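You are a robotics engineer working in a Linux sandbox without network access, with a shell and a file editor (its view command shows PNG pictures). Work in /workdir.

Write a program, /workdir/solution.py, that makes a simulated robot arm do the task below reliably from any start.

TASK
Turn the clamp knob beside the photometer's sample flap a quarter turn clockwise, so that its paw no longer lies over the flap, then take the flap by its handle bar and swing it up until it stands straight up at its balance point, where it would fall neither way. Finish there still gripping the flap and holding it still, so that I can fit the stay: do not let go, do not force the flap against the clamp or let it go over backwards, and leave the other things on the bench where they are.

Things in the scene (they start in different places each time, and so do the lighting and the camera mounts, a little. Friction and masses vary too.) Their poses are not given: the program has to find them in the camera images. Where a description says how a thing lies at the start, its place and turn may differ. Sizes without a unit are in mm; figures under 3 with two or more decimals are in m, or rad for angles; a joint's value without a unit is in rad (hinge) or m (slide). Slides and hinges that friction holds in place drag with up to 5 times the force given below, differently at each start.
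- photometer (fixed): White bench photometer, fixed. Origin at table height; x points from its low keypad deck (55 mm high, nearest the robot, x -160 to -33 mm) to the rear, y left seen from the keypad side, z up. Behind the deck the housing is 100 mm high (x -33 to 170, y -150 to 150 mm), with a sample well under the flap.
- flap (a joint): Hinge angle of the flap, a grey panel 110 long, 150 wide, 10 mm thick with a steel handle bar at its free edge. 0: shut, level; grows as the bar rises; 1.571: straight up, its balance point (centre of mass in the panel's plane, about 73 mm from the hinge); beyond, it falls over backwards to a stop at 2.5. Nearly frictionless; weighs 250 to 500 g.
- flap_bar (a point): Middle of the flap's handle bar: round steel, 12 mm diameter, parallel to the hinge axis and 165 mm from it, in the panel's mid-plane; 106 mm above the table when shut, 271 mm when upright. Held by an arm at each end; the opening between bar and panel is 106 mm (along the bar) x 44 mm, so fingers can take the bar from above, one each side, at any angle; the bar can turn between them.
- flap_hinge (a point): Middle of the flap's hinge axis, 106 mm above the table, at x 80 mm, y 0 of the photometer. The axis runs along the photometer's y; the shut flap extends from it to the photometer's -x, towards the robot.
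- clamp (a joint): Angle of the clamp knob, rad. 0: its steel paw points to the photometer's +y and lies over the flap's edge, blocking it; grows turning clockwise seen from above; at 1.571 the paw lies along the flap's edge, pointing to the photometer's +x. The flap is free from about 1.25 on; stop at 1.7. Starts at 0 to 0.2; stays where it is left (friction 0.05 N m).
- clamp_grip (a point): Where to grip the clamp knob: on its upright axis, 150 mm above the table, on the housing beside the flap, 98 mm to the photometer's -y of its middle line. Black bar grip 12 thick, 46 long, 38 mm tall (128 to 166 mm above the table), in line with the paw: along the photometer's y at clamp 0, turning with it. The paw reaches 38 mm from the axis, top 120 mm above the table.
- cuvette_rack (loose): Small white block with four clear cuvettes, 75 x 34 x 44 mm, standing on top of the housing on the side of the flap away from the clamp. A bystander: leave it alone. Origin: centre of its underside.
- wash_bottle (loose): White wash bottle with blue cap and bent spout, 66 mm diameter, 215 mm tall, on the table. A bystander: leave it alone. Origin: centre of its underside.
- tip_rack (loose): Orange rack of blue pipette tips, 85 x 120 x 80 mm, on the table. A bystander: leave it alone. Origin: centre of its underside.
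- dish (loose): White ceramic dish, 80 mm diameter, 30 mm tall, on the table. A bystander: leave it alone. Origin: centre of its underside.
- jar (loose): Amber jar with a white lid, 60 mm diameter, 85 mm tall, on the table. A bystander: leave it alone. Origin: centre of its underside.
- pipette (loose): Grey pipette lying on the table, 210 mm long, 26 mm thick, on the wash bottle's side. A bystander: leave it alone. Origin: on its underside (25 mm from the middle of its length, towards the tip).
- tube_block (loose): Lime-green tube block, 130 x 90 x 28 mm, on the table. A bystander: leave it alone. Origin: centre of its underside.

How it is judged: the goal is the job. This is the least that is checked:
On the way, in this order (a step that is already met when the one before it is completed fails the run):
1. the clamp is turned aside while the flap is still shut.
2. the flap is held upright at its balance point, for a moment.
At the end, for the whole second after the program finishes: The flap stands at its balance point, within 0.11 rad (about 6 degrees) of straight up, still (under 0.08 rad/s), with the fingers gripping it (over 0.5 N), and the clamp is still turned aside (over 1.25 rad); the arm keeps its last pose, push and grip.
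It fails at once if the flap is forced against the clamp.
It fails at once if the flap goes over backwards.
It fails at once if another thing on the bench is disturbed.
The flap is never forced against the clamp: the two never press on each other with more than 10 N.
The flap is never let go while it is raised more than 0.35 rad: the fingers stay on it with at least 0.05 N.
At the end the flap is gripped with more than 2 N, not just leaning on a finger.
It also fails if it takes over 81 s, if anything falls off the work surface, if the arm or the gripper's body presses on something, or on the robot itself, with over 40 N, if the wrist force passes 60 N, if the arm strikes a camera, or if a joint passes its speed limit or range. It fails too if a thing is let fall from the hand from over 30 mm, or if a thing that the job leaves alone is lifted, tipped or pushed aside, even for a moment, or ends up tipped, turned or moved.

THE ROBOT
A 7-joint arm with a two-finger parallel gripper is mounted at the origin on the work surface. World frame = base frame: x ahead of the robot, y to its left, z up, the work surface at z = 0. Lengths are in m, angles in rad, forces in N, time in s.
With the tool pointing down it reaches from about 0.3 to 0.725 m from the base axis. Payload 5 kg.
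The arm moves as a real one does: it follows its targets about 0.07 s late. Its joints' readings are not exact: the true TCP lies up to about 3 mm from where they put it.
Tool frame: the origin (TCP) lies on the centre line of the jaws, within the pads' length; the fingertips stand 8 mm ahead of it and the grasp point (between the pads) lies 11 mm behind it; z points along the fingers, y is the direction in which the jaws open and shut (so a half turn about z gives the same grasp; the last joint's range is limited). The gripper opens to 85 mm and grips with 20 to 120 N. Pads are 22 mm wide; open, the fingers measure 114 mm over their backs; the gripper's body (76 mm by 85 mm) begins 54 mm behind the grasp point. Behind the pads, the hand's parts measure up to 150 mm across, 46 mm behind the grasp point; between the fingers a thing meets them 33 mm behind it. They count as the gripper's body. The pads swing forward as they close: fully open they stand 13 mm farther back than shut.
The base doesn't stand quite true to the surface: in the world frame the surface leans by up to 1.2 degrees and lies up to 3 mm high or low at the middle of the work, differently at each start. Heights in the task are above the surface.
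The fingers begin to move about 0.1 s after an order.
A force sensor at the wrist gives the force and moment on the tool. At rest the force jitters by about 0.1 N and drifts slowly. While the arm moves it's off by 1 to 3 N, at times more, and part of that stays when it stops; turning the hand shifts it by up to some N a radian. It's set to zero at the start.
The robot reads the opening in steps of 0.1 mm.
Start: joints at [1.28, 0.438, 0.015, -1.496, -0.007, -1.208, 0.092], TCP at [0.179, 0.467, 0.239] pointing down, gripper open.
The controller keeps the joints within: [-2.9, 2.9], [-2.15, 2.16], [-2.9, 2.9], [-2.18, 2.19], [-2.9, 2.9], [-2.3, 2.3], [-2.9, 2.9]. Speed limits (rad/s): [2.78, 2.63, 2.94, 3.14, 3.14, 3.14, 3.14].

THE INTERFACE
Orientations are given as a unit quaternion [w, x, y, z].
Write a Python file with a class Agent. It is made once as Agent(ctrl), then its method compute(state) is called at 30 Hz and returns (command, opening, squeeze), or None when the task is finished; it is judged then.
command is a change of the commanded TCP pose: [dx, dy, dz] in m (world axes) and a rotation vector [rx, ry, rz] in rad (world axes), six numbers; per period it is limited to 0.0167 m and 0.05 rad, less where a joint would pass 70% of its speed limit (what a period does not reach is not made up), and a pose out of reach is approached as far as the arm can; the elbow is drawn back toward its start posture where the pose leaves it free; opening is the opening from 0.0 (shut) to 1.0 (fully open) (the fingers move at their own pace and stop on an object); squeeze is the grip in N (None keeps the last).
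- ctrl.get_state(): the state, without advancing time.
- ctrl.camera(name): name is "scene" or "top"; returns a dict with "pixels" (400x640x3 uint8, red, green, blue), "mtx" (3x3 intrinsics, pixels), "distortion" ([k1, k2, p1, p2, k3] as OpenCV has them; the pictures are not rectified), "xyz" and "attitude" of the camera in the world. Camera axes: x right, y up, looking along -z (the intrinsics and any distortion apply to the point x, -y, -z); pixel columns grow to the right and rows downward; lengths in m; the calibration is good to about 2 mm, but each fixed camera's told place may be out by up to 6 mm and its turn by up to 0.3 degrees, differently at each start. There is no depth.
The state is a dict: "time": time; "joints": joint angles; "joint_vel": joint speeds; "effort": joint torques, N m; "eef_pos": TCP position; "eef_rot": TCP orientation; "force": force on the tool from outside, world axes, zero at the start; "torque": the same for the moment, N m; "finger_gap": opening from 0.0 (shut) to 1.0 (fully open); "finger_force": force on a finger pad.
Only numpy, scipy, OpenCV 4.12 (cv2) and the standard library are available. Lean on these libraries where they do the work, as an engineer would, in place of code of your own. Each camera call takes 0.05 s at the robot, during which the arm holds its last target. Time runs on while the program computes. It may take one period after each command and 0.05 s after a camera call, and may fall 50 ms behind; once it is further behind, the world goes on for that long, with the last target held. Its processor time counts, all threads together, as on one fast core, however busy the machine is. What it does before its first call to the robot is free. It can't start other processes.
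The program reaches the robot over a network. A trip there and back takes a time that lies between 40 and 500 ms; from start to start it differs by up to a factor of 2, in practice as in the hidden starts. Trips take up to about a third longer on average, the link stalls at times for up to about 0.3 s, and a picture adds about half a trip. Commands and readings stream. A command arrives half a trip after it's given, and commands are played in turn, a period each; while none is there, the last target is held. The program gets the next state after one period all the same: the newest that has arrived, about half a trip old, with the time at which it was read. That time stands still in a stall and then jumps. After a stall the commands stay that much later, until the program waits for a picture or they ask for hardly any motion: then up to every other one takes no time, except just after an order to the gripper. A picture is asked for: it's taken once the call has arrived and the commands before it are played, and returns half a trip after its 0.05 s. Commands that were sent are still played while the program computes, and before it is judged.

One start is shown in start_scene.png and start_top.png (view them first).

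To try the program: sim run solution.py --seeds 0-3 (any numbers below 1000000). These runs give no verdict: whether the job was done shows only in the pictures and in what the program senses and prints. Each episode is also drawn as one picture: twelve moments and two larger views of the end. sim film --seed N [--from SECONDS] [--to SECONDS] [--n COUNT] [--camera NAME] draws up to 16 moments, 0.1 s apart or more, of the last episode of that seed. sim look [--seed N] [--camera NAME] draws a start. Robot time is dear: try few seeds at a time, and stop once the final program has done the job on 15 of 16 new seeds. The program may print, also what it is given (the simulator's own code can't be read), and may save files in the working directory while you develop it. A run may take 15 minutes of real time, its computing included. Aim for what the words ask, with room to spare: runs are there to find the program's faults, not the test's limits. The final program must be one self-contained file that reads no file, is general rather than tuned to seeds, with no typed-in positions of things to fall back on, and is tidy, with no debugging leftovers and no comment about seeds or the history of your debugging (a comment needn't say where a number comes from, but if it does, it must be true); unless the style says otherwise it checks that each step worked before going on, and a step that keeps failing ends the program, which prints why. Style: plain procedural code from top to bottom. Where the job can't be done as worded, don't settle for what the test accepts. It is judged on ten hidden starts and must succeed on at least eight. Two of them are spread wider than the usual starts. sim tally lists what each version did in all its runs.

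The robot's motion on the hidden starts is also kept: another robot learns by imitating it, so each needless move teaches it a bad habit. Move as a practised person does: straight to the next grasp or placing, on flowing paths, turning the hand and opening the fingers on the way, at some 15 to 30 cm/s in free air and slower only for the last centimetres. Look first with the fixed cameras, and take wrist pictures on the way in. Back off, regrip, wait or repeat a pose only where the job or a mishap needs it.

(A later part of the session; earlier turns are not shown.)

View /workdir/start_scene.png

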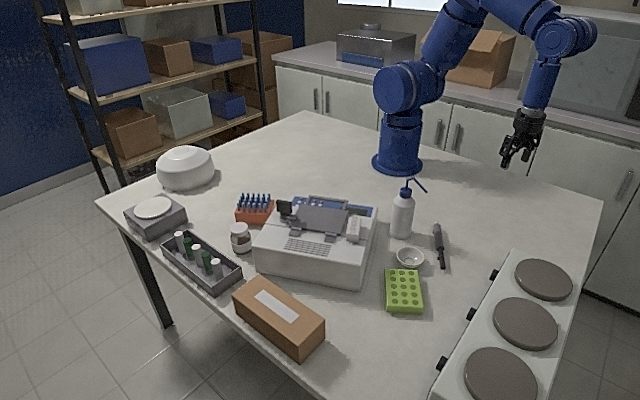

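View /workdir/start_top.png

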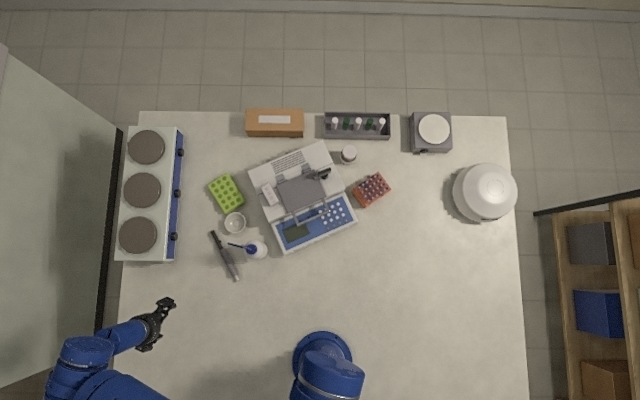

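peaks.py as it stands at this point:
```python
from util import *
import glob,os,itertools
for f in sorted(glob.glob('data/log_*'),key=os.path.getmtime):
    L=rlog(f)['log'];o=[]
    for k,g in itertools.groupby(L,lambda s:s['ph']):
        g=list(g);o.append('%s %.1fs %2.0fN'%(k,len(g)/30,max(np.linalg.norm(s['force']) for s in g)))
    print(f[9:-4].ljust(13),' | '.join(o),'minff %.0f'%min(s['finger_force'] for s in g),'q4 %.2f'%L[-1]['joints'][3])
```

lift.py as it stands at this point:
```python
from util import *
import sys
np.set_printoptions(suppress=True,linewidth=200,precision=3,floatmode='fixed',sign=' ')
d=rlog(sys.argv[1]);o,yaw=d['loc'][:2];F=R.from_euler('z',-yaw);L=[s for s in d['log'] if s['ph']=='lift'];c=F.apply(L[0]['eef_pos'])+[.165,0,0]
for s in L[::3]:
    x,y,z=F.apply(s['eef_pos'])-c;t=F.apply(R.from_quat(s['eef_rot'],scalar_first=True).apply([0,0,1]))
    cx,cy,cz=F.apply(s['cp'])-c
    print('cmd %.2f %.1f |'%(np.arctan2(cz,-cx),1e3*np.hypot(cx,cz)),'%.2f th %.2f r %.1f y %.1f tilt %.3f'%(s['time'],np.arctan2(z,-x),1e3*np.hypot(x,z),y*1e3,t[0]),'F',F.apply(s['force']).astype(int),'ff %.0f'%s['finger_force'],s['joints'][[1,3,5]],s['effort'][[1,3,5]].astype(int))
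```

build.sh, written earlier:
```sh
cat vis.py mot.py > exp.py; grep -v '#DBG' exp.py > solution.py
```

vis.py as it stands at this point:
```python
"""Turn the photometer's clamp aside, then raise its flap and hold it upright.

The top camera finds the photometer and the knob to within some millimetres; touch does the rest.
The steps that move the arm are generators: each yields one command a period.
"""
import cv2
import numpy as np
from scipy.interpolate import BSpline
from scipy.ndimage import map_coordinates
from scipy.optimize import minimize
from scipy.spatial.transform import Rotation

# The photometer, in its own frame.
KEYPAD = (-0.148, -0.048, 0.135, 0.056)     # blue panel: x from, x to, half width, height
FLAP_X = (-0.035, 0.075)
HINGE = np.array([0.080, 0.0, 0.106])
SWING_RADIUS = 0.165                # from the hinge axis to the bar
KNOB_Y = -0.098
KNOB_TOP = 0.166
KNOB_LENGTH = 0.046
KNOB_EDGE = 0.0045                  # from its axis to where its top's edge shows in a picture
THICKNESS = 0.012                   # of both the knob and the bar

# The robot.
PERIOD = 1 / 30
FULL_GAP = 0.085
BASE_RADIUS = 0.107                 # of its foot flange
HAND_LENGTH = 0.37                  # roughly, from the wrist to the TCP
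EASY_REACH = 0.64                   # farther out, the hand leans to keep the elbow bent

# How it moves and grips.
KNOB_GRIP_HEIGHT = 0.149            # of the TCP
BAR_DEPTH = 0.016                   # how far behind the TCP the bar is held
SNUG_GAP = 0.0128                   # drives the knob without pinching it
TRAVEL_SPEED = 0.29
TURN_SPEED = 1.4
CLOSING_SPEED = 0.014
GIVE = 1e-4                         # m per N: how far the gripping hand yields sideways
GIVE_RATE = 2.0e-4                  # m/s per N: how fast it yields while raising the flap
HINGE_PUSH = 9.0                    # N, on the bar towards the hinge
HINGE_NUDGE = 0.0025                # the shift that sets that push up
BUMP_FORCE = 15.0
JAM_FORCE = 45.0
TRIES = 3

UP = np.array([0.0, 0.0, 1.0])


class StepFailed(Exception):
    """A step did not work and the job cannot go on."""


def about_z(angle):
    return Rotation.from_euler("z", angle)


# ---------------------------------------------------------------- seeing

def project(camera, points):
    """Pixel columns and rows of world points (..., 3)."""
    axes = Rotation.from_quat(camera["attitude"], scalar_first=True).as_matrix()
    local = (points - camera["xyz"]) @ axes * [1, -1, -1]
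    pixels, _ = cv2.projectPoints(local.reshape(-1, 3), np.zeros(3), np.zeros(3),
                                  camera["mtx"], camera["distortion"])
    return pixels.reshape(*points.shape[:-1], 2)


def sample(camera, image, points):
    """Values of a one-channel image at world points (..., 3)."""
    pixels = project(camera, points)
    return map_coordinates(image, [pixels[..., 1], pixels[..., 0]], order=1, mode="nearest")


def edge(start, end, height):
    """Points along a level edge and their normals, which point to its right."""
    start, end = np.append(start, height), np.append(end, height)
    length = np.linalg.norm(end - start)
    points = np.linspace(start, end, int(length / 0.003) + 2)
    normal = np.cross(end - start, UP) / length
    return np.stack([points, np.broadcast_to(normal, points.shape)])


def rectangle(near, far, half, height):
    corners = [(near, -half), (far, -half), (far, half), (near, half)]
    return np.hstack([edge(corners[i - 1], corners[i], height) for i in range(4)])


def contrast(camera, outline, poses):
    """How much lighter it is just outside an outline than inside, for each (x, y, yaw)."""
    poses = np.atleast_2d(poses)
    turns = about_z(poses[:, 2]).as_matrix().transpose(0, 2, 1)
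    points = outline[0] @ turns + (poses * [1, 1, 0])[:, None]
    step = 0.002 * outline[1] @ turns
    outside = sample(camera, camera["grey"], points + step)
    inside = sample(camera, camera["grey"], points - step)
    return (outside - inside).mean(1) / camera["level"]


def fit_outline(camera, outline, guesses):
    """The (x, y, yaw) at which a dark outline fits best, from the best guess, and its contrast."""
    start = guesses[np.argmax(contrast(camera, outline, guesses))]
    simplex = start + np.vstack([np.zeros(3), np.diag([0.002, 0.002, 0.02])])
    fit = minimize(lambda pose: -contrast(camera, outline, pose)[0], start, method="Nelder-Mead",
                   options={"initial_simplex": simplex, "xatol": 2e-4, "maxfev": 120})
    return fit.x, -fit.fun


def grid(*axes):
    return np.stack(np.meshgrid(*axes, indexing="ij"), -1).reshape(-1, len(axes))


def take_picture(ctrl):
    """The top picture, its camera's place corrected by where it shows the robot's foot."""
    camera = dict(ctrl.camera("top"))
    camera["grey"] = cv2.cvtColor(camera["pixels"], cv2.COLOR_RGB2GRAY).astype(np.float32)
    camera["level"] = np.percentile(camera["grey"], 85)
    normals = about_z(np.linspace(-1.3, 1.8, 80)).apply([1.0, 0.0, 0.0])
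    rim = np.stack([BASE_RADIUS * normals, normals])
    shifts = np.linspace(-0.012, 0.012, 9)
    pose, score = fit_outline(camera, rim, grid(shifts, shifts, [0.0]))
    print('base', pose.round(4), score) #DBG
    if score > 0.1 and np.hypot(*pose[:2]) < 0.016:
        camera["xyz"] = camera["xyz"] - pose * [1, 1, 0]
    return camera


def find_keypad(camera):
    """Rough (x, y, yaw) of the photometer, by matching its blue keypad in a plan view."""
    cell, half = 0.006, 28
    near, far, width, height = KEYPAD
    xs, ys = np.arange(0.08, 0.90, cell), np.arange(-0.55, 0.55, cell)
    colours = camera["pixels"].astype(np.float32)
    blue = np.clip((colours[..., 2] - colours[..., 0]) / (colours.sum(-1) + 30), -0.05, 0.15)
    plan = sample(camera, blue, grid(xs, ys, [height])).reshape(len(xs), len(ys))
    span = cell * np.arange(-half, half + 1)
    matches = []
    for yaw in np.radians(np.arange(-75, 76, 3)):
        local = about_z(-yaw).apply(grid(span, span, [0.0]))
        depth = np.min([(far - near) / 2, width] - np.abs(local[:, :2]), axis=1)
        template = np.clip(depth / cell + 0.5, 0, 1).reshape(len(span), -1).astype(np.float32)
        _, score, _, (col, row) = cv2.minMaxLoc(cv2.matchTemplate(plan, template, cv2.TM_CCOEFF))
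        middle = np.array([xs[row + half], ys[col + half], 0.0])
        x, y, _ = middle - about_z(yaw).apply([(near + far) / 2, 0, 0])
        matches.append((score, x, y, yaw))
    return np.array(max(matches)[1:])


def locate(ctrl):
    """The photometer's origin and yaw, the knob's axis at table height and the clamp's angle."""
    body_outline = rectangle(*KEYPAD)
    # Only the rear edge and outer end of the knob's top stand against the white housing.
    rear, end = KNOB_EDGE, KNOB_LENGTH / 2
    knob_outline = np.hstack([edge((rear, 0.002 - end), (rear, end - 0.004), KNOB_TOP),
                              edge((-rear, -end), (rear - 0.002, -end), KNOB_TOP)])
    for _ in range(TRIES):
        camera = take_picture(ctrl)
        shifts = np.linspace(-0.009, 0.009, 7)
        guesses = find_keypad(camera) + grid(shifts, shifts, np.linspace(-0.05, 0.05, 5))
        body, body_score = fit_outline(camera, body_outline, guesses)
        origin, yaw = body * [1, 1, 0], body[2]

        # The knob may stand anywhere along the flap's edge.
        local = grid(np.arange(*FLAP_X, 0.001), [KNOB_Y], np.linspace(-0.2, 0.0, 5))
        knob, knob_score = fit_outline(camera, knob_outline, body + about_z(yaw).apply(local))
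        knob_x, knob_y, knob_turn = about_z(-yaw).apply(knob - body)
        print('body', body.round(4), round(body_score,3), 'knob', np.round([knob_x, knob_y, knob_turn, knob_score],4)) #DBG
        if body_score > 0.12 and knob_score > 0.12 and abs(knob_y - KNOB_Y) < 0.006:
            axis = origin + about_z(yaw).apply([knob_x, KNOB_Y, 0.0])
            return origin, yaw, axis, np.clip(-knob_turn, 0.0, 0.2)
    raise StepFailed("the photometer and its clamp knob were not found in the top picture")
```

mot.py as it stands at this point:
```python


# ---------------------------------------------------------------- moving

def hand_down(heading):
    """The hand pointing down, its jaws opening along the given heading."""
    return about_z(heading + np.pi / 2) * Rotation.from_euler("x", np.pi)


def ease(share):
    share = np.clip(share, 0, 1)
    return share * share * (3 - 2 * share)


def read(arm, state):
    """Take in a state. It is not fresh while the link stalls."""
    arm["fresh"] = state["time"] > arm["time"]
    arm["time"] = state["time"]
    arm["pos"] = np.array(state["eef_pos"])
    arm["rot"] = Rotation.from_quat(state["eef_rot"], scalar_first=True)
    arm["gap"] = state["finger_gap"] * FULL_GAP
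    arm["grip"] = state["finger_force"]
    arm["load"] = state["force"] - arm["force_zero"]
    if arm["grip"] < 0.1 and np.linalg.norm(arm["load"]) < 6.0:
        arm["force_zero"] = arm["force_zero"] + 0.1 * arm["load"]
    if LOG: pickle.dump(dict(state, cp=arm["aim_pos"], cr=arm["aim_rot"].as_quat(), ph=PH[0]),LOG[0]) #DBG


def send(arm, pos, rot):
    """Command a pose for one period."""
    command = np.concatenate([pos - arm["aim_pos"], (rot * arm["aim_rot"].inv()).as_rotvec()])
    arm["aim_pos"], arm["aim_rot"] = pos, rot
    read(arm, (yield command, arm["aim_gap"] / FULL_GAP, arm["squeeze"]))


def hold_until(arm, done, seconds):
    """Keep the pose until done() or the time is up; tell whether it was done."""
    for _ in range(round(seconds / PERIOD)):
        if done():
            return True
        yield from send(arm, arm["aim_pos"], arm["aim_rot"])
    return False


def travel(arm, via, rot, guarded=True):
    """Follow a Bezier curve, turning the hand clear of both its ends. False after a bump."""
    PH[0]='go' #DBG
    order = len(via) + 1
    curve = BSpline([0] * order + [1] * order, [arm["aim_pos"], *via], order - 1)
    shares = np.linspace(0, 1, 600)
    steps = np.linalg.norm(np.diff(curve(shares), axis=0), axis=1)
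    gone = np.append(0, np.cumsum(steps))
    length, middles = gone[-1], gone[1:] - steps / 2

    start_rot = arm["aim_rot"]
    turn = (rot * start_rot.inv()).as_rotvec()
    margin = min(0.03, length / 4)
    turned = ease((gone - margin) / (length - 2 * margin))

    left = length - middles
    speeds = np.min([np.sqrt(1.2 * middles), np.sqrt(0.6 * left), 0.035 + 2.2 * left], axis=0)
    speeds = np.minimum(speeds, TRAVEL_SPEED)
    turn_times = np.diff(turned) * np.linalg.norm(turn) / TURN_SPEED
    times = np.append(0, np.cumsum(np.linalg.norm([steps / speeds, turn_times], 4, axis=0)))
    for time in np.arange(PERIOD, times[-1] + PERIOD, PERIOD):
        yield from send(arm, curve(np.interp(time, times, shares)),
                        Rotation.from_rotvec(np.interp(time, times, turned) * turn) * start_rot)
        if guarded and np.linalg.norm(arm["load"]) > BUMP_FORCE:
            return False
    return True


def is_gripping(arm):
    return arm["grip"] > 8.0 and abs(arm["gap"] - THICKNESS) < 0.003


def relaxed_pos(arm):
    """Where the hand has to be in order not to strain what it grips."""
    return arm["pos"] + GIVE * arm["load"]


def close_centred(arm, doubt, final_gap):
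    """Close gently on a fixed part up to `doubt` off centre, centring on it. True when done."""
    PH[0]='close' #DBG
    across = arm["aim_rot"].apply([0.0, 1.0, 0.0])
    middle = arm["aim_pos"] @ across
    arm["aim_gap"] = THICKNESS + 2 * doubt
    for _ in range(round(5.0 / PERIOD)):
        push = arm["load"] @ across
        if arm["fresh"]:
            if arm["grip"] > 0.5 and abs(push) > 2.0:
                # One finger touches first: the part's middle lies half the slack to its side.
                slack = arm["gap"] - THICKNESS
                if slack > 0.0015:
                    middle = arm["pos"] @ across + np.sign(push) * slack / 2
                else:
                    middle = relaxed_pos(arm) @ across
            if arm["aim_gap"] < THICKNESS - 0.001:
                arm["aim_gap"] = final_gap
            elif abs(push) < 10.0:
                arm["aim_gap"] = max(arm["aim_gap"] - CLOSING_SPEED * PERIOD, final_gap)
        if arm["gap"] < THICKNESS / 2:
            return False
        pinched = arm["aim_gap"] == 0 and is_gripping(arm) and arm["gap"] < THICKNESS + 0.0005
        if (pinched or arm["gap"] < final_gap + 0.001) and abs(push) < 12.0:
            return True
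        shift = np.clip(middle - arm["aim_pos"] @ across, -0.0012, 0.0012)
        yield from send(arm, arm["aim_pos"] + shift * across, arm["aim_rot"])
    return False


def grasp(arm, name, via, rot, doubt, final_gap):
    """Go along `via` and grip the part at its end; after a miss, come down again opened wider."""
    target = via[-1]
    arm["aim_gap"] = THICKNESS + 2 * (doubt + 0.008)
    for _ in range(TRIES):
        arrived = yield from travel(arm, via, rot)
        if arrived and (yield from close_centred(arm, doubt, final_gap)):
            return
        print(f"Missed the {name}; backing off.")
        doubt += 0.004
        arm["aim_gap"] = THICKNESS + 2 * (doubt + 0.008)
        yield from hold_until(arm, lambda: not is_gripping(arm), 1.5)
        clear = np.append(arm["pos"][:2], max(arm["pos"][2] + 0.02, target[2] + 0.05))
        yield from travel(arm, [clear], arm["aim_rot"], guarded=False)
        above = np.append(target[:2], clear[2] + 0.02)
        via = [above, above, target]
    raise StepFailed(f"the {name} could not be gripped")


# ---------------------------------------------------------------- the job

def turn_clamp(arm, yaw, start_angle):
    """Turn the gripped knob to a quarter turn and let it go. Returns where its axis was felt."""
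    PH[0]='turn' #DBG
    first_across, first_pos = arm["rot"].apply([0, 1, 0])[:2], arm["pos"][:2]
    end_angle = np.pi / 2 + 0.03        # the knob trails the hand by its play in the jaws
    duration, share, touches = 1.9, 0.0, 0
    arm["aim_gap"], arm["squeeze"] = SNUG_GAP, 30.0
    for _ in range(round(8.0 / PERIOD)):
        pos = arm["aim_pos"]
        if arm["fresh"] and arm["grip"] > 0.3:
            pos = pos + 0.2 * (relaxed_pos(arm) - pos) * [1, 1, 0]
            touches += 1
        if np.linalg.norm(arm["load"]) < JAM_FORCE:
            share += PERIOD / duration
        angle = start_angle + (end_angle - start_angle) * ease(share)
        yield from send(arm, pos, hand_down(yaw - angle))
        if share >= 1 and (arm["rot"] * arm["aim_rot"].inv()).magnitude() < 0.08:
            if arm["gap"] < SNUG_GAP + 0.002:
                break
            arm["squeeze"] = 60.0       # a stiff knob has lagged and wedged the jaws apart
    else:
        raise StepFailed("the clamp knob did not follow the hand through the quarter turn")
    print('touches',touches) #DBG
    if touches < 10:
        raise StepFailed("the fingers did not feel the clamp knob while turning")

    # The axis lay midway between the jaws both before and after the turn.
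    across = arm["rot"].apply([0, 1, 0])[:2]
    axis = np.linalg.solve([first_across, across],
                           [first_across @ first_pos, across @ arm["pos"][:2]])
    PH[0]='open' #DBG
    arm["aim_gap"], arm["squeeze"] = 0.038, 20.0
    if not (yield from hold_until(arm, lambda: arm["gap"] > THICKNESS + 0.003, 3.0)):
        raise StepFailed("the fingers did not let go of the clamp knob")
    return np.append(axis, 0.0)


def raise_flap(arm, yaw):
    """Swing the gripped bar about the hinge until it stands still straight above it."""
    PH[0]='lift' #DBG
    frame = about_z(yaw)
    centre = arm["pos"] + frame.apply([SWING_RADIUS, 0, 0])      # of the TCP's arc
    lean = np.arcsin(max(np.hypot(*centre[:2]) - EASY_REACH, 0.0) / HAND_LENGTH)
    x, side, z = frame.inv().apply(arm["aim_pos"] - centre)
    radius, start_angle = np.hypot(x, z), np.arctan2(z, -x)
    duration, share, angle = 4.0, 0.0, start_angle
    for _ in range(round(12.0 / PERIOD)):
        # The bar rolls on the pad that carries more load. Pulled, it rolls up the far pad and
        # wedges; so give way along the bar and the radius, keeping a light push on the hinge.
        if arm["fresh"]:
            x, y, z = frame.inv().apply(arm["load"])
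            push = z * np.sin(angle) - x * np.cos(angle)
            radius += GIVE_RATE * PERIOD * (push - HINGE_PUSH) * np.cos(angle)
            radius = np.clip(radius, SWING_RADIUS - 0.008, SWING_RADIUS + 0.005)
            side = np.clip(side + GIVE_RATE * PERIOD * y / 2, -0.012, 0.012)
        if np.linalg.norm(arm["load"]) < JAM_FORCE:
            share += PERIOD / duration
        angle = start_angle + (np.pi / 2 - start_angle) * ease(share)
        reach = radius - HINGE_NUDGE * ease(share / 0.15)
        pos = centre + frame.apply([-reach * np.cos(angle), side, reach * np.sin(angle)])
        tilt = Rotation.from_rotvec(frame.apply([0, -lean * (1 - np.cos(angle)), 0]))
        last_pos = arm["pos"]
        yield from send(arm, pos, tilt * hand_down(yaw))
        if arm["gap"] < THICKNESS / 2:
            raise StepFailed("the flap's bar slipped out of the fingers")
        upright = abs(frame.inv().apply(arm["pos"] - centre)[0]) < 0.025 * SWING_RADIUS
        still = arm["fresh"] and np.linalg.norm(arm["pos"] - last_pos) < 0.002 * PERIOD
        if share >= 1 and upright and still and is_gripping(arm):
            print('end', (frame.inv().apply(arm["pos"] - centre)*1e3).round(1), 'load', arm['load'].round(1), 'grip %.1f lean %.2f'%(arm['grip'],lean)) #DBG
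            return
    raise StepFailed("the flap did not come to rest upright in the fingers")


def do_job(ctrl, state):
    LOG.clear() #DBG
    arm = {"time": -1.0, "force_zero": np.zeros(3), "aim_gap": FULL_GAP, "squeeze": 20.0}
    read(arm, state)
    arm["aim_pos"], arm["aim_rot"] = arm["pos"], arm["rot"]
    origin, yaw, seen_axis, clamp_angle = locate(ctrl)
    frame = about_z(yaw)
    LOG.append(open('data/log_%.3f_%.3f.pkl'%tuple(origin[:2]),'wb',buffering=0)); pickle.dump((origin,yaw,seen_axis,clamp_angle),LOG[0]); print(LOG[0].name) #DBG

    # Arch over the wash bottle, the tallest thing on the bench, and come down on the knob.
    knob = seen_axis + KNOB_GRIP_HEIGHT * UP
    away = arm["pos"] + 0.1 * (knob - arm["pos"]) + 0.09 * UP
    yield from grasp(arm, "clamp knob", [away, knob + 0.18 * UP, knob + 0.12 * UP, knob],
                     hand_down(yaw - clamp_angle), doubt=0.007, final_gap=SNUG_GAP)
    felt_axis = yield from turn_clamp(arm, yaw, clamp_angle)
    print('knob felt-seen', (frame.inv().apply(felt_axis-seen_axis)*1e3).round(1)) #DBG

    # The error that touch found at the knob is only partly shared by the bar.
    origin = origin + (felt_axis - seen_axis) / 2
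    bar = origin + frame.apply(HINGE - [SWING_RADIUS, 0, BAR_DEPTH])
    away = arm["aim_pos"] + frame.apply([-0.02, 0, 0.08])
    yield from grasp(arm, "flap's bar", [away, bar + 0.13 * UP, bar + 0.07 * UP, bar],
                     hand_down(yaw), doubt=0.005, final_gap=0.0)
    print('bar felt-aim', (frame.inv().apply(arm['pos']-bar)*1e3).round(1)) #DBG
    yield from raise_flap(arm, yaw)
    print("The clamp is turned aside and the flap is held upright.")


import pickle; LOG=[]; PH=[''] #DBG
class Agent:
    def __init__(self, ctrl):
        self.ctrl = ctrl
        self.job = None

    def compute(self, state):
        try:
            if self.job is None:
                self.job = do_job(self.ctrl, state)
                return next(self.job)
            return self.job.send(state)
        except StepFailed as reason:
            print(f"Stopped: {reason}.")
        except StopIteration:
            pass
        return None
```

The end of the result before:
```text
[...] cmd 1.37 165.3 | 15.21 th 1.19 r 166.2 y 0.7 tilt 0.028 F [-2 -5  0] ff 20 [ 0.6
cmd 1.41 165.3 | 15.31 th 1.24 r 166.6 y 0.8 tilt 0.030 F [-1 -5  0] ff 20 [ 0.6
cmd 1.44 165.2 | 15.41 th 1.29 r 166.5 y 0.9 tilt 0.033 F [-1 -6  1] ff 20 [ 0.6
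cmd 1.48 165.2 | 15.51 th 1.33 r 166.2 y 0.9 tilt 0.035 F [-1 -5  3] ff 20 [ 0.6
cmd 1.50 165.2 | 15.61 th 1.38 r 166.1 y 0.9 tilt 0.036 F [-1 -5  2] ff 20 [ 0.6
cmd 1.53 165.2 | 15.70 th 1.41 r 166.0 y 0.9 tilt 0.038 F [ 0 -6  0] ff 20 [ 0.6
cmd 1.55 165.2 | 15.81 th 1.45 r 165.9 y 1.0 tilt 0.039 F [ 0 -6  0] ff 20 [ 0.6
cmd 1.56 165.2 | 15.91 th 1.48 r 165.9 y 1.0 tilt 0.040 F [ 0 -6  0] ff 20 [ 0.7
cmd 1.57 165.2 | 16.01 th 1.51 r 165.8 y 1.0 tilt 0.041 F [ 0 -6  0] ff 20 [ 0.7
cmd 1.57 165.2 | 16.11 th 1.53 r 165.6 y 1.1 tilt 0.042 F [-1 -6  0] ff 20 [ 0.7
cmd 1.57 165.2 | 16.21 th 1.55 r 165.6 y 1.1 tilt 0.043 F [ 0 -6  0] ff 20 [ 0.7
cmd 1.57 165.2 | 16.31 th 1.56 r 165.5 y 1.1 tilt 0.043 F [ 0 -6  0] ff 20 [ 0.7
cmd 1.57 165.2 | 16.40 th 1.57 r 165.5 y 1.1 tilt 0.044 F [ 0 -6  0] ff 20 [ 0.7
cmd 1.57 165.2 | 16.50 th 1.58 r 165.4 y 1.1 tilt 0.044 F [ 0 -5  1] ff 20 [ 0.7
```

```bash
cd /workdir; python3 - <<'E'
import re
s=open('vis.py').read()
s=re.sub(r"GIVE_RATE = .*\n","",s);s=re.sub(r"HINGE_NUDGE = .*\n","",s);s=s.replace("HINGE_PUSH = 9.0","HINGE_PUSH = 3.0")
open('vis.py','w').write(s)
s=open('mot.py').read()
a=s.index("        # The bar rolls on the pad"); b=s.index("        if np.linalg.norm(arm[\"load\"]) < JAM_FORCE",a)
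s=s[:a]+'''        # The turning bar rolls along a pad. While the flap is low this would wedge it, so the
        # radius gives way; higher up the rolling itself relieves any pull or push.
        if arm["fresh"]:
            x, y, z = frame.inv().apply(relaxed_pos(arm) - centre)
            follow = np.interp(angle, [0.9, 1.15], [0.25, 0.0])
            radius += follow * (np.hypot(x, z) - GIVE * HINGE_PUSH - radius)
            radius = np.clip(radius, SWING_RADIUS - 0.008, SWING_RADIUS + 0.006)
            side = np.clip(side + 0.15 * (y - side), -0.012, 0.012)
'''+s[b:]
s=s.replace("        reach = radius - HINGE_NUDGE * ease(share / 0.15)\n","").replace("-reach *","-radius *").replace("side, reach *","side, radius *")
open('mot.py','w').write(s)
E
sh build.sh; rm data/log_*; sim run exp.py --seeds 6-9 | grep -v 'drawn\|base'; python3 peaks.py; for f in data/log_*; do echo $f; python3 lift.py $f|cut -c1-72 | awk 'NR%2'; done
```

```text
seed 6: ran (16.94 s, 0.12 s of it while the program computed)
  peaks (forces smoothed over 0.04 s; joint_speed as a share of its limit): {'wrist_N': 38.65, 'joint_speed': 0.37}
  printed:
    body [ 0.5602 -0.0482 -0.0705] 0.219 knob [ 0.0459 -0.0984 -0.0398  0.3789]
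    data/log_0.560_-0.048.pkl
    touches 52
    knob felt-seen [-0.7 -2.7  0. ]
    bar felt-aim [-0.4  0.3  0.2]
    end [  0.6  -0.8 171.6] load [-1.5 -6.2  3.5] grip 20.5 lean 0.00
    The clamp is turned aside and the flap is held upright.
seed 7: ran (16.42 s, 0.12 s of it while the program computed)
  peaks (forces smoothed over 0.04 s; joint_speed as a share of its limit): {'wrist_N': 35.95, 'joint_speed': 0.37}
  printed:
    body [0.5969 0.0746 0.1336] 0.254 knob [ 0.0072 -0.1003 -0.111   0.4559]
    data/log_0.597_0.075.pkl
    touches 53
    knob felt-seen [ 3.5 -2.6  0. ]
    bar felt-aim [-0.7  0.3  0. ]
    end [  0.8  -2.  176.9] load [-0.2 -7.7  1.7] grip 20.9 lean 0.12
    The clamp is turned aside and the flap is held upright.
seed 8: ran (17.9 s, 0.07 s of it while the program computed)
  peaks (forces smoothed over 0.04 s; joint_speed as a share of its limit): {'wrist_N': 44.97, 'joint_speed': 0.39}
  printed:
    body [ 0.5505 -0.172  -0.0367] 0.259 knob [ 0.0448 -0.0958 -0.0539  0.4691]
    data/log_0.551_-0.172.pkl
    touches 63
    knob felt-seen [0.5 1.9 0. ]
    bar felt-aim [1.  0.4 0.6]
    end [-1.000e-01  1.300e+00  1.669e+02] load [-1.5 -6.3  4.5] grip 20.7 lean 0.04
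    The clamp is turned aside and the flap is held upright.
seed 9: ran (16.74 s, 0.08 s of it while the program computed)
  peaks (forces smoothed over 0.04 s; joint_speed as a share of its limit): {'wrist_N': 29.34, 'joint_speed': 0.37}
  printed:
    body [ 0.5013 -0.1122 -0.078 ] 0.269 knob [ 0.0325 -0.0958 -0.1872  0.4868]
    data/log_0.501_-0.112.pkl
    touches 46
    knob felt-seen [0.6 2.9 0. ]
    bar felt-aim [0.9 0.2 0.1]
    end [  1.4   2.4 169.4] load [-1.4 -2.2  9.6] grip 22.1 lean 0.00
    The clamp is turned aside and the flap is held upright.
4 run
0.597_0.075   go 3.4s  3N | close 1.2s 12N | turn 1.9s  9N | open 0.3s  5N | go 2.2s  3N | close 1.0s 14N | lift 4.5s 37N minff 19 q4 -0.90
0.560_-0.048  go 3.7s  3N | close 1.2s 14N | turn 2.0s 20N | open 0.4s  9N | go 2.3s  2N | close 1.1s 11N | lift 4.3s 39N minff 19 q4 -0.92
0.501_-0.112  go 3.8s  3N | close 1.2s  1N | turn 1.9s 24N | open 0.4s 17N | go 2.2s  3N | close 1.1s  9N | lift 4.3s 30N minff 19 q4 -1.13
0.551_-0.172  go 4.1s  4N | close 1.4s  3N | turn 2.1s 15N | open 0.5s 13N | go 2.3s  3N | close 1.2s  6N | lift 4.5s 48N minff 19 q4 -0.93
data/log_0.501_-0.112.pkl
cmd -0.00 165.5 | 10.96 th 0.00 r 165.0 y 0.0 tilt 0.001 F [-4  2  6] ff
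cmd 0.01 165.4 | 11.16 th -0.00 r 165.0 y 0.0 tilt 0.002 F [-4  1  5] ff
cmd 0.05 165.3 | 11.35 th 0.00 r 165.0 y 0.0 tilt 0.002 F [-5  0 -1] ff 
cmd 0.10 165.0 | 11.56 th 0.02 r 165.2 y 0.1 tilt -0.003 F [ 1 -3 -2] ff
cmd 0.18 164.6 | 11.76 th 0.07 r 165.1 y 0.2 tilt -0.002 F [ 2 -2 -3] ff
cmd 0.26 164.6 | 11.95 th 0.15 r 165.0 y 0.3 tilt -0.001 F [ 0  0 -2] ff
cmd 0.36 164.7 | 12.16 th 0.23 r 164.9 y 0.4 tilt -0.001 F [-2  0 -3] ff
cmd 0.46 164.8 | 12.35 th 0.32 r 165.0 y 0.5 tilt -0.001 F [-3  0 -1] ff
cmd 0.57 165.0 | 12.56 th 0.42 r 165.2 y 0.7 tilt 0.000 F [-2  2 -1] ff 
cmd 0.69 165.1 | 12.75 th 0.53 r 165.5 y 0.5 tilt 0.001 F [ 0  9 -4] ff 
cmd 0.80 165.2 | 12.96 th 0.65 r 166.0 y 1.0 tilt 0.002 F [ 1  1 -3] ff 
cmd 0.92 165.7 | 13.16 th 0.78 r 166.8 y 1.5 tilt 0.009 F [ 5 -8 -7] ff 
cmd 1.04 165.2 | 13.35 th 0.91 r 167.8 y 1.7 tilt 0.018 F [ 15  -6 -23] 
cmd 1.15 165.1 | 13.56 th 1.02 r 168.6 y 1.8 tilt 0.015 F [ 11  -4 -21] 
cmd 1.25 165.1 | 13.76 th 1.13 r 169.3 y 1.9 tilt 0.012 F [  6  -3 -17] 
cmd 1.34 165.1 | 13.96 th 1.23 r 170.0 y 2.1 tilt 0.011 F [  4  -4 -15] 
cmd 1.42 165.1 | 14.16 th 1.32 r 170.6 y 2.2 tilt 0.010 F [ 1 -3 -9] ff 
cmd 1.48 165.1 | 14.36 th 1.40 r 170.0 y 2.2 tilt 0.007 F [-4  1 23] ff 
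cmd 1.53 165.1 | 14.56 th 1.47 r 169.8 y 2.3 tilt 0.007 F [-2  0 14] ff 
cmd 1.56 165.1 | 14.76 th 1.53 r 169.6 y 2.4 tilt 0.007 F [-1 -2 10] ff 
cmd 1.57 165.1 | 14.96 th 1.56 r 169.4 y 2.4 tilt 0.007 F [-1 -2  8] ff 
cmd 1.57 165.1 | 15.16 th 1.58 r 169.3 y 2.4 tilt 0.007 F [ 0 -2  9] ff 
data/log_0.551_-0.172.pkl
cmd -0.00 164.6 | 11.91 th 0.00 r 165.0 y 0.0 tilt 0.002 F [ 2  0 -1] ff
cmd 0.01 164.4 | 12.11 th -0.00 r 165.0 y -0.0 tilt 0.002 F [ 4  0 -1] f
cmd 0.05 164.9 | 12.31 th -0.00 r 164.9 y -0.1 tilt 0.001 F [-7  4  6] f
cmd 0.10 165.3 | 12.51 th 0.00 r 164.9 y 0.0 tilt -0.001 F [-5  1 -1] ff
cmd 0.17 165.0 | 12.71 th 0.01 r 165.1 y 0.1 tilt -0.004 F [ 2 -3 -2] ff
cmd 0.26 164.5 | 12.91 th 0.07 r 165.0 y 0.1 tilt -0.002 F [ 4 -3 -3] ff
cmd 0.35 164.3 | 13.11 th 0.15 r 164.9 y 0.2 tilt -0.001 F [ 4 -3 -3] ff
cmd 0.46 164.1 | 13.31 th 0.23 r 164.6 y 0.2 tilt 0.000 F [ 2 -1 -2] ff 
cmd 0.57 163.8 | 13.51 th 0.33 r 164.2 y 0.1 tilt 0.003 F [ 6  1 -4] ff 
cmd 0.69 162.7 | 13.71 th 0.44 r 163.7 y -0.1 tilt 0.007 F [ 14  13 -10]
cmd 0.80 161.1 | 13.91 th 0.55 r 163.0 y 0.0 tilt 0.012 F [ 20  11 -15] 
cmd 0.92 159.7 | 14.11 th 0.68 r 162.3 y 0.4 tilt 0.020 F [ 22   0 -23] 
cmd 1.00 158.6 | 14.31 th 0.82 r 163.0 y 0.8 tilt 0.033 F [ 29  -5 -33] 
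cmd 1.11 158.8 | 14.51 th 0.93 r 163.6 y 1.1 tilt 0.031 F [ 18  -8 -27] 
cmd 1.21 158.9 | 14.71 th 1.03 r 163.7 y 1.2 tilt 0.031 F [ 1 -8 -3] ff 
cmd 1.31 158.9 | 14.91 th 1.10 r 164.4 y 1.2 tilt 0.032 F [ 11  -8 -25] 
cmd 1.39 158.9 | 15.11 th 1.20 r 164.8 y 1.2 tilt 0.035 F [  5  -7 -17] 
cmd 1.46 158.9 | 15.31 th 1.29 r 165.3 y 1.3 tilt 0.037 F [  3  -7 -14] 
cmd 1.52 158.9 | 15.51 th 1.38 r 165.8 y 1.2 tilt 0.040 F [ 0 -6 -7] ff 
cmd 1.56 158.9 | 15.70 th 1.45 r 166.2 y 1.3 tilt 0.043 F [ 0 -7 -4] ff 
cmd 1.57 158.9 | 15.91 th 1.51 r 166.6 y 1.3 tilt 0.046 F [ 0 -6  0] ff 
cmd 1.57 158.9 | 16.11 th 1.55 r 166.8 y 1.3 tilt 0.048 F [-1 -5  2] ff 
cmd 1.57 158.9 | 16.31 th 1.57 r 166.9 y 1.3 tilt 0.049 F [-1 -6  4] ff 
data/log_0.560_-0.048.pkl
cmd -0.00 165.7 | 11.10 th 0.00 r 165.0 y 0.0 tilt -0.000 F [-8  1  7] f
cmd 0.01 165.6 | 11.30 th 0.00 r 165.1 y 0.0 tilt 0.000 F [-2  0  4] ff 
cmd 0.05 164.7 | 11.50 th 0.00 r 165.0 y 0.1 tilt 0.002 F [-1 -2 -2] ff 
cmd 0.10 164.9 | 11.69 th 0.02 r 165.1 y 0.1 tilt -0.002 F [-1 -3 -2] ff
cmd 0.18 164.7 | 11.90 th 0.06 r 165.1 y 0.1 tilt -0.004 F [ 0 -3 -3] ff
cmd 0.26 164.7 | 12.10 th 0.14 r 164.9 y 0.0 tilt -0.000 F [-1 -3 -3] ff
cmd 0.35 164.7 | 12.30 th 0.22 r 164.9 y -0.0 tilt -0.001 F [-2 -3 -2] f
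cmd 0.46 164.8 | 12.50 th 0.31 r 165.0 y -0.1 tilt -0.000 F [-3 -4 -2] f
cmd 0.57 164.9 | 12.69 th 0.41 r 165.2 y -0.1 tilt 0.001 F [-3 -7 -2] ff
cmd 0.69 164.9 | 12.90 th 0.52 r 165.5 y -0.1 tilt 0.003 F [ 0 -8 -5] ff
cmd 0.80 164.8 | 13.10 th 0.64 r 166.0 y -0.2 tilt 0.004 F [ 3 -7 -5] ff
cmd 0.92 164.4 | 13.30 th 0.78 r 166.6 y -0.1 tilt 0.017 F [ 17  -9 -21]
cmd 1.04 163.6 | 13.50 th 0.91 r 167.5 y -0.0 tilt 0.021 F [ 20  -9 -30]
cmd 1.15 163.7 | 13.70 th 1.01 r 168.1 y -0.2 tilt 0.015 F [  9  -7 -20]
cmd 1.25 163.7 | 13.90 th 1.11 r 168.8 y -0.3 tilt 0.014 F [  6  -8 -18]
cmd 1.34 163.7 | 14.10 th 1.21 r 169.6 y -0.4 tilt 0.013 F [  3  -8 -16]
cmd 1.42 163.7 | 14.30 th 1.31 r 170.2 y -0.5 tilt 0.013 F [  0  -7 -11]
cmd 1.49 163.7 | 14.50 th 1.39 r 170.7 y -0.6 tilt 0.013 F [ 0 -7 -6] ff
cmd 1.53 163.7 | 14.70 th 1.46 r 171.2 y -0.7 tilt 0.013 F [ 0 -7 -1] ff
cmd 1.56 163.7 | 14.90 th 1.52 r 171.5 y -0.7 tilt 0.014 F [-2 -6  1] ff
cmd 1.57 163.7 | 15.10 th 1.55 r 171.7 y -0.8 tilt 0.014 F [-1 -6  4] ff
cmd 1.57 163.7 | 15.30 th 1.57 r 171.6 y -0.8 tilt 0.015 F [-1 -6  3] ff
data/log_0.597_0.075.pkl
cmd 0.00 166.0 | 10.47 th 0.00 r 165.0 y 0.0 tilt -0.001 F [-11   1   8]
cmd 0.02 165.2 | 10.67 th 0.00 r 165.1 y 0.0 tilt 0.000 F [ 2  0 -1] ff 
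cmd 0.05 164.7 | 10.88 th 0.01 r 165.0 y 0.1 tilt 0.002 F [-9 -2 -2] ff 
cmd 0.11 165.3 | 11.07 th 0.02 r 165.1 y 0.1 tilt -0.003 F [-6 -2 -2] ff
cmd 0.18 165.1 | 11.28 th 0.07 r 165.4 y -0.0 tilt -0.004 F [ 0 -3 -2] f
cmd 0.26 165.2 | 11.37 th 0.11 r 165.4 y -0.1 tilt -0.002 F [-2 -3 -2] f
cmd 0.36 165.5 | 11.68 th 0.20 r 165.6 y -0.4 tilt 0.002 F [-11  -3   0]
cmd 0.46 165.8 | 11.87 th 0.22 r 165.8 y -0.4 tilt -0.000 F [-3 -5 -3] f
cmd 0.57 166.2 | 12.07 th 0.32 r 166.2 y -0.6 tilt 0.003 F [-9 -6  0] ff
cmd 0.69 166.8 | 12.27 th 0.42 r 166.8 y -0.9 tilt 0.009 F [-6 -7  0] ff
cmd 0.81 167.5 | 12.47 th 0.53 r 167.5 y -1.2 tilt 0.014 F [-8 -6  2] ff
cmd 0.92 168.1 | 12.68 th 0.65 r 168.4 y -1.5 tilt 0.023 F [-6 -5  0] ff
cmd 1.04 168.6 | 12.87 th 0.77 r 169.5 y -1.6 tilt 0.037 F [ 2 -8 -6] ff
cmd 1.15 168.4 | 13.07 th 0.93 r 171.5 y -1.5 tilt 0.062 F [ 20 -11 -27]
cmd 1.25 168.4 | 13.27 th 1.03 r 172.8 y -1.4 tilt 0.068 F [ 15  -9 -27]
cmd 1.34 168.4 | 13.47 th 1.13 r 173.9 y -1.6 tilt 0.077 F [  9  -8 -22]
cmd 1.42 168.5 | 13.68 th 1.23 r 174.9 y -1.8 tilt 0.086 F [  3  -8 -13]
cmd 1.49 168.5 | 13.87 th 1.32 r 175.7 y -2.0 tilt 0.096 F [ 0 -7 -6] ff
cmd 1.53 168.5 | 14.07 th 1.40 r 176.5 y -2.0 tilt 0.106 F [-2 -7  0] ff
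cmd 1.56 168.5 | 14.28 th 1.47 r 177.0 y -2.1 tilt 0.115 F [-2 -7  1] ff
cmd 1.57 168.5 | 14.47 th 1.53 r 177.0 y -2.1 tilt 0.121 F [-1 -7  1] ff
cmd 1.57 168.5 | 14.68 th 1.56 r 176.9 y -2.0 tilt 0.125 F [-1 -7  1] ff
cmd 1.57 168.5 | 14.88 th 1.57 r 176.9 y -2.0 tilt 0.127 F [-1 -7  1] ff
```

```bash
cd /workdir; python3 - <<'E'
s=open('vis.py').read()
s=s.replace("HINGE_PUSH = 3.0","HINGE_PUSH = 4.0").replace("BUMP_FORCE","SHOULDER_PLAY = 0.0055              # how far friction leaves the hand high as the shoulder reverses\nBUMP_FORCE")
open('vis.py','w').write(s)
s=open('mot.py').read()
a=s.index("def raise_flap"); b=s.index("def do_job")
s=s[:a]+'''def raise_flap(arm, yaw):
    """Swing the gripped bar about the hinge until it stands still straight above it."""
    PH[0]='lift' #DBG
    frame = about_z(yaw)
    bar_to_tcp = np.array([0.0, 0.0, BAR_DEPTH])
    bar = np.array([-SWING_RADIUS, 0.0, 0.0])       # from the hinge, along the photometer's axes
    hinge = arm["pos"] - arm["rot"].apply(bar_to_tcp) - frame.apply(bar)
    lean = np.arcsin(max(np.hypot(*hinge[:2]) - EASY_REACH, 0.0) / HAND_LENGTH)
    x, side, z = bar + frame.inv().apply(arm["aim_pos"] - arm["pos"])
    radius, start_angle = np.hypot(x, z), np.arctan2(z, -x)
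    duration, share = 4.0, 0.0
    for _ in range(round(12.0 / PERIOD)):
        if np.linalg.norm(arm["load"]) < JAM_FORCE:
            share += PERIOD / duration
        angle = start_angle + (np.pi / 2 - start_angle) * ease(share)

        # The turning bar rolls along a pad. While the flap is low this would wedge it, so the
        # radius gives way; higher up the rolling itself relieves any pull or push.
        if arm["fresh"]:
            x, y, z = bar + frame.inv().apply(GIVE * arm["load"])
            follow = np.interp(angle, [0.9, 1.15], [0.25, 0.0])
            radius += follow * (np.hypot(x, z) - GIVE * HINGE_PUSH - radius)
            radius = np.clip(radius, SWING_RADIUS - 0.008, SWING_RADIUS + 0.008)
            side = np.clip(side + 0.15 * (y - side), -0.012, 0.012)

        # The shoulder joint reverses about halfway up.
        drop = SHOULDER_PLAY * ease((angle - 0.62) / 0.32)
        aim = hinge + frame.apply([-radius * np.cos(angle), side, radius * np.sin(angle) - drop])
        tilt = Rotation.from_rotvec(frame.apply([0, -lean * (1 - np.cos(angle)), 0]))
        rot = tilt * hand_down(yaw)
        yield from send(arm, aim + rot.apply(bar_to_tcp), rot)

        if arm["gap"] < THICKNESS / 2:
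            raise StepFailed("the flap's bar slipped out of the fingers")
        last_bar, bar = bar, frame.inv().apply(arm["pos"] - arm["rot"].apply(bar_to_tcp) - hinge)
        upright = abs(np.arctan2(bar[0], bar[2])) < 0.03
        still = arm["fresh"] and np.linalg.norm(bar - last_bar) < 0.002 * PERIOD
        if share >= 1 and upright and still and is_gripping(arm):
            print('end', (bar*1e3).round(1).tolist(), 'load', arm['load'].round(1), 'grip %.1f lean %.2f'%(arm['grip'],lean)) #DBG
            return
    raise StepFailed("the flap did not come to rest upright in the fingers")


'''+s[b:]
open('mot.py','w').write(s)
E
sh build.sh; rm data/log_*; sim run exp.py --seeds 6-11 | grep -v 'drawn\|base'; python3 peaks.py; for f in data/log_*; do echo $f; python3 lift.py $f|cut -c1-72 | awk 'NR%3==0 && NR>12'; done
```

```text
seed 6: ran (16.94 s, 0.12 s of it while the program computed)
  peaks (forces smoothed over 0.04 s; joint_speed as a share of its limit): {'wrist_N': 22.59, 'joint_speed': 0.37}
  printed:
    body [ 0.5602 -0.0482 -0.0705] 0.219 knob [ 0.0459 -0.0984 -0.0398  0.3789]
    data/log_0.560_-0.048.pkl
    touches 52
    knob felt-seen [-0.7 -2.7  0. ]
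    bar felt-aim [-0.4  0.3  0.2]
    end [0.5, -0.6, 168.7] load [-1.6 -6.2  0.8] grip 19.8 lean 0.00
    The clamp is turned aside and the flap is held upright.
seed 7: ran (16.42 s, 0.12 s of it while the program computed)
  peaks (forces smoothed over 0.04 s; joint_speed as a share of its limit): {'wrist_N': 20.33, 'joint_speed': 0.37}
  printed:
    body [0.5969 0.0746 0.1336] 0.254 knob [ 0.0072 -0.1003 -0.111   0.4559]
    data/log_0.597_0.075.pkl
    touches 53
    knob felt-seen [ 3.5 -2.6  0. ]
    bar felt-aim [-0.7  0.3  0. ]
    end [0.6, -1.9, 172.1] load [-0.2 -7.7  0.6] grip 19.6 lean 0.12
    The clamp is turned aside and the flap is held upright.
seed 8: ran (17.83 s, 0.07 s of it while the program computed)
  peaks (forces smoothed over 0.04 s; joint_speed as a share of its limit): {'wrist_N': 34.48, 'joint_speed': 0.39}
  printed:
    body [ 0.5505 -0.172  -0.0367] 0.259 knob [ 0.0448 -0.0958 -0.0539  0.4691]
    data/log_0.551_-0.172.pkl
    touches 63
    knob felt-seen [0.5 1.9 0. ]
    bar felt-aim [1.  0.4 0.6]
    end [-0.3, 1.4, 161.8] load [-1.6 -6.6  0.8] grip 21.5 lean 0.04
    The clamp is turned aside and the flap is held upright.
seed 9: ran (16.74 s, 0.08 s of it while the program computed)
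  peaks (forces smoothed over 0.04 s; joint_speed as a share of its limit): {'wrist_N': 25.55, 'joint_speed': 0.37}
  printed:
    body [ 0.5013 -0.1122 -0.078 ] 0.269 knob [ 0.0325 -0.0958 -0.1872  0.4868]
    data/log_0.501_-0.112.pkl
    touches 46
    knob felt-seen [0.6 2.9 0. ]
    bar felt-aim [0.9 0.2 0.1]
    end [1.5, 2.4, 167.0] load [-1.4 -2.8  8.5] grip 20.8 lean 0.00
    The clamp is turned aside and the flap is held upright.
seed 10: ran (16.27 s, 0.1 s of it while the program computed)
  peaks (forces smoothed over 0.04 s; joint_speed as a share of its limit): {'wrist_N': 19.45, 'joint_speed': 0.37}
  printed:
    body [0.5646 0.0195 0.1524] 0.256 knob [ 0.0122 -0.0982 -0.1008  0.4446]
    data/log_0.565_0.019.pkl
    touches 57
    knob felt-seen [0.9 1.  0. ]
    bar felt-aim [0.6 0.3 0.5]
    end [0.9, -0.4, 169.4] load [-0.1 -8.   0.8] grip 19.7 lean 0.01
    The clamp is turned aside and the flap is held upright.
seed 11: ran (17.07 s, 0.1 s of it while the program computed)
  peaks (forces smoothed over 0.04 s; joint_speed as a share of its limit): {'wrist_N': 27.15, 'joint_speed': 0.37}
  printed:
    body [ 0.5588 -0.0387 -0.0437] 0.255 knob [ 0.0067 -0.0975 -0.0708  0.4997]
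    data/log_0.559_-0.039.pkl
    touches 60
    knob felt-seen [0.4 0.2 0. ]
    bar felt-aim [0.3 0.4 0.4]
    end [1.8, 0.8, 170.6] load [-1.  -4.1 16.7] grip 21.5 lean 0.00
    The clamp is turned aside and the flap is held upright.
6 run
0.597_0.075   go 3.4s  3N | close 1.2s 12N | turn 1.9s  9N | open 0.3s  5N | go 2.2s  3N | close 1.0s 14N | lift 4.5s 23N minff 19 q4 -0.90
0.501_-0.112  go 3.8s  3N | close 1.2s  1N | turn 1.9s 24N | open 0.4s 17N | go 2.2s  3N | close 1.1s  9N | lift 4.3s 27N minff 19 q4 -1.13
0.560_-0.048  go 3.7s  3N | close 1.2s 14N | turn 2.0s 20N | open 0.4s  9N | go 2.3s  2N | close 1.1s 11N | lift 4.3s 23N minff 19 q4 -0.92
0.551_-0.172  go 4.1s  4N | close 1.4s  3N | turn 2.1s 15N | open 0.5s 13N | go 2.3s  3N | close 1.2s  6N | lift 4.5s 37N minff 19 q4 -0.94
0.565_0.019   go 3.5s  2N | close 1.2s  8N | turn 1.9s 18N | open 0.3s 10N | go 2.2s  3N | close 1.0s  3N | lift 4.3s 20N minff 19 q4 -0.92
0.559_-0.039  go 3.6s  3N | close 1.3s  2N | turn 2.0s 29N | open 0.4s 20N | go 2.2s  2N | close 1.1s  3N | lift 4.4s 24N minff 19 q4 -0.91
data/log_0.501_-0.112.pkl
cmd 0.46 164.8 | 12.35 th 0.32 r 165.0 y 0.5 tilt -0.001 F [-4  0 -1] ff
cmd 0.63 165.1 | 12.66 th 0.48 r 165.4 y 0.6 tilt 0.000 F [-3  6 -1] ff 
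cmd 0.79 162.9 | 12.96 th 0.65 r 166.1 y 0.9 tilt 0.003 F [-1  2 -2] ff 
cmd 0.96 162.2 | 13.26 th 0.83 r 166.9 y 1.4 tilt 0.008 F [-10  -3   7] 
cmd 1.13 162.8 | 13.56 th 0.99 r 167.9 y 1.6 tilt 0.006 F [-14   2  17] 
cmd 1.29 162.5 | 13.86 th 1.16 r 168.4 y 1.9 tilt 0.010 F [-5 -1  7] ff 
cmd 1.41 162.4 | 14.16 th 1.31 r 168.4 y 2.1 tilt 0.010 F [-2 -2  1] ff 
cmd 1.51 162.3 | 14.46 th 1.44 r 167.6 y 2.2 tilt 0.009 F [-3  0 15] ff 
cmd 1.56 162.3 | 14.76 th 1.53 r 167.2 y 2.4 tilt 0.008 F [-1 -2  9] ff 
cmd 1.57 162.3 | 15.06 th 1.57 r 167.0 y 2.4 tilt 0.008 F [-1 -2  7] ff 
data/log_0.551_-0.172.pkl
cmd 0.46 164.0 | 13.31 th 0.24 r 164.6 y 0.2 tilt 0.000 F [ 2 -1 -2] ff 
cmd 0.63 163.2 | 13.61 th 0.38 r 163.9 y 0.0 tilt 0.004 F [ 8  7 -6] ff 
cmd 0.79 158.7 | 13.91 th 0.55 r 163.0 y 0.0 tilt 0.012 F [ 19  11 -14] 
cmd 0.96 154.8 | 14.21 th 0.75 r 162.4 y 0.5 tilt 0.026 F [ 23  -1 -23] 
cmd 1.13 154.4 | 14.51 th 0.89 r 162.3 y 0.5 tilt 0.022 F [-6 -1  4] ff 
cmd 1.29 154.2 | 14.81 th 1.07 r 161.9 y 0.7 tilt 0.029 F [-3 -4  3] ff 
cmd 1.42 154.1 | 15.11 th 1.23 r 162.1 y 0.9 tilt 0.036 F [-1 -4  0] ff 
cmd 1.51 154.0 | 15.41 th 1.36 r 162.0 y 1.1 tilt 0.041 F [-1 -4  0] ff 
cmd 1.57 154.1 | 15.70 th 1.47 r 162.0 y 1.2 tilt 0.045 F [ 0 -6  0] ff 
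cmd 1.57 154.1 | 16.01 th 1.54 r 162.0 y 1.3 tilt 0.048 F [ 0 -6  0] ff 
cmd 1.57 154.1 | 16.31 th 1.57 r 161.8 y 1.4 tilt 0.049 F [-1 -6  0] ff 
data/log_0.559_-0.039.pkl
cmd 0.46 165.8 | 12.56 th 0.28 r 165.9 y 0.3 tilt -0.003 F [-6 -1  0] ff
cmd 0.63 166.3 | 12.86 th 0.44 r 166.7 y 0.4 tilt -0.001 F [-4  0  0] ff
cmd 0.79 165.0 | 13.16 th 0.60 r 167.8 y 0.6 tilt -0.001 F [-7 -4  2] ff
cmd 0.96 164.1 | 13.46 th 0.80 r 169.3 y 0.8 tilt 0.012 F [-2 -3  0] ff 
cmd 1.13 164.5 | 13.76 th 0.95 r 170.5 y 0.7 tilt 0.007 F [-15   0  17] 
cmd 1.29 164.2 | 14.06 th 1.13 r 171.6 y 0.8 tilt 0.013 F [-5 -3  6] ff 
cmd 1.41 164.1 | 14.36 th 1.28 r 171.4 y 0.9 tilt 0.013 F [-2 -4  0] ff 
cmd 1.51 164.0 | 14.66 th 1.41 r 171.7 y 0.9 tilt 0.013 F [-1 -4  0] ff 
cmd 1.56 164.0 | 14.96 th 1.51 r 171.0 y 0.9 tilt 0.013 F [-1 -2 19] ff 
cmd 1.57 164.0 | 15.26 th 1.57 r 170.7 y 0.9 tilt 0.013 F [-1 -4 16] ff 
data/log_0.560_-0.048.pkl
cmd 0.46 164.8 | 12.50 th 0.31 r 165.0 y -0.1 tilt -0.000 F [-4 -4 -1] f
cmd 0.63 164.9 | 12.80 th 0.47 r 165.3 y -0.1 tilt 0.001 F [ -2 -10  -2]
cmd 0.79 162.4 | 13.10 th 0.64 r 165.9 y -0.2 tilt 0.004 F [ 2 -7 -5] ff
cmd 0.96 160.8 | 13.40 th 0.83 r 166.9 y -0.3 tilt 0.014 F [ 0 -6 -3] ff
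cmd 1.13 161.6 | 13.70 th 0.98 r 167.7 y -0.5 tilt 0.008 F [-15  -3  15]
cmd 1.29 161.3 | 14.00 th 1.15 r 168.9 y -0.6 tilt 0.013 F [-5 -5  3] ff
cmd 1.41 161.2 | 14.30 th 1.30 r 168.7 y -0.6 tilt 0.014 F [-3 -5  2] ff
cmd 1.51 161.1 | 14.60 th 1.42 r 168.9 y -0.6 tilt 0.014 F [-1 -5  1] ff
cmd 1.56 161.1 | 14.90 th 1.51 r 168.9 y -0.6 tilt 0.014 F [-2 -6  0] ff
cmd 1.57 161.1 | 15.20 th 1.57 r 168.7 y -0.6 tilt 0.014 F [-1 -6  0] ff
data/log_0.565_0.019.pkl
cmd 0.46 164.8 | 11.95 th 0.33 r 165.0 y -0.5 tilt 0.000 F [-2 -2 -1] ff
cmd 0.63 164.8 | 12.26 th 0.50 r 165.5 y -1.1 tilt 0.003 F [ 0 11 -2] ff
cmd 0.79 163.0 | 12.56 th 0.67 r 166.2 y -0.6 tilt 0.007 F [ -1 -12  -3]
cmd 0.96 161.3 | 12.86 th 0.86 r 167.2 y -0.9 tilt 0.017 F [-2 -7  0] ff
cmd 1.13 162.1 | 13.16 th 1.02 r 168.2 y -1.0 tilt 0.015 F [-10  -4   9]
cmd 1.29 161.8 | 13.46 th 1.18 r 169.4 y -1.0 tilt 0.020 F [-3 -7  3] ff
cmd 1.42 161.7 | 13.76 th 1.33 r 169.3 y -0.8 tilt 0.022 F [-1 -6  0] ff
cmd 1.51 161.6 | 14.06 th 1.45 r 169.5 y -0.7 tilt 0.024 F [-2 -7  0] ff
cmd 1.56 161.6 | 14.36 th 1.53 r 169.6 y -0.6 tilt 0.025 F [-1 -7  1] ff
cmd 1.57 161.6 | 14.66 th 1.57 r 169.5 y -0.5 tilt 0.025 F [-1 -8  0] ff
data/log_0.597_0.075.pkl
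cmd 0.46 165.6 | 11.87 th 0.22 r 165.8 y -0.4 tilt -0.001 F [-4 -4 -2] f
cmd 0.63 166.3 | 12.18 th 0.37 r 166.5 y -0.7 tilt 0.005 F [-8 -6  0] ff
cmd 0.79 164.9 | 12.47 th 0.53 r 167.5 y -1.2 tilt 0.013 F [-11  -5   3]
cmd 0.97 163.9 | 12.78 th 0.71 r 168.8 y -1.6 tilt 0.027 F [-11  -6   6]
cmd 1.14 164.3 | 13.07 th 0.89 r 170.4 y -2.0 tilt 0.051 F [-13  -7  11]
cmd 1.29 164.1 | 13.38 th 1.07 r 171.1 y -2.1 tilt 0.069 F [-6 -8  5] ff
cmd 1.42 164.2 | 13.68 th 1.23 r 171.5 y -2.1 tilt 0.087 F [-3 -7  2] ff
cmd 1.52 164.3 | 13.97 th 1.37 r 171.8 y -2.1 tilt 0.102 F [-1 -5  0] ff
cmd 1.57 164.4 | 14.28 th 1.48 r 172.1 y -2.1 tilt 0.114 F [-1 -6  0] ff
cmd 1.58 164.4 | 14.57 th 1.55 r 172.2 y -2.0 tilt 0.123 F [-1 -6  0] ff
cmd 1.58 164.4 | 14.88 th 1.59 r 172.2 y -2.0 tilt 0.126 F [-1 -7  0] ff
```

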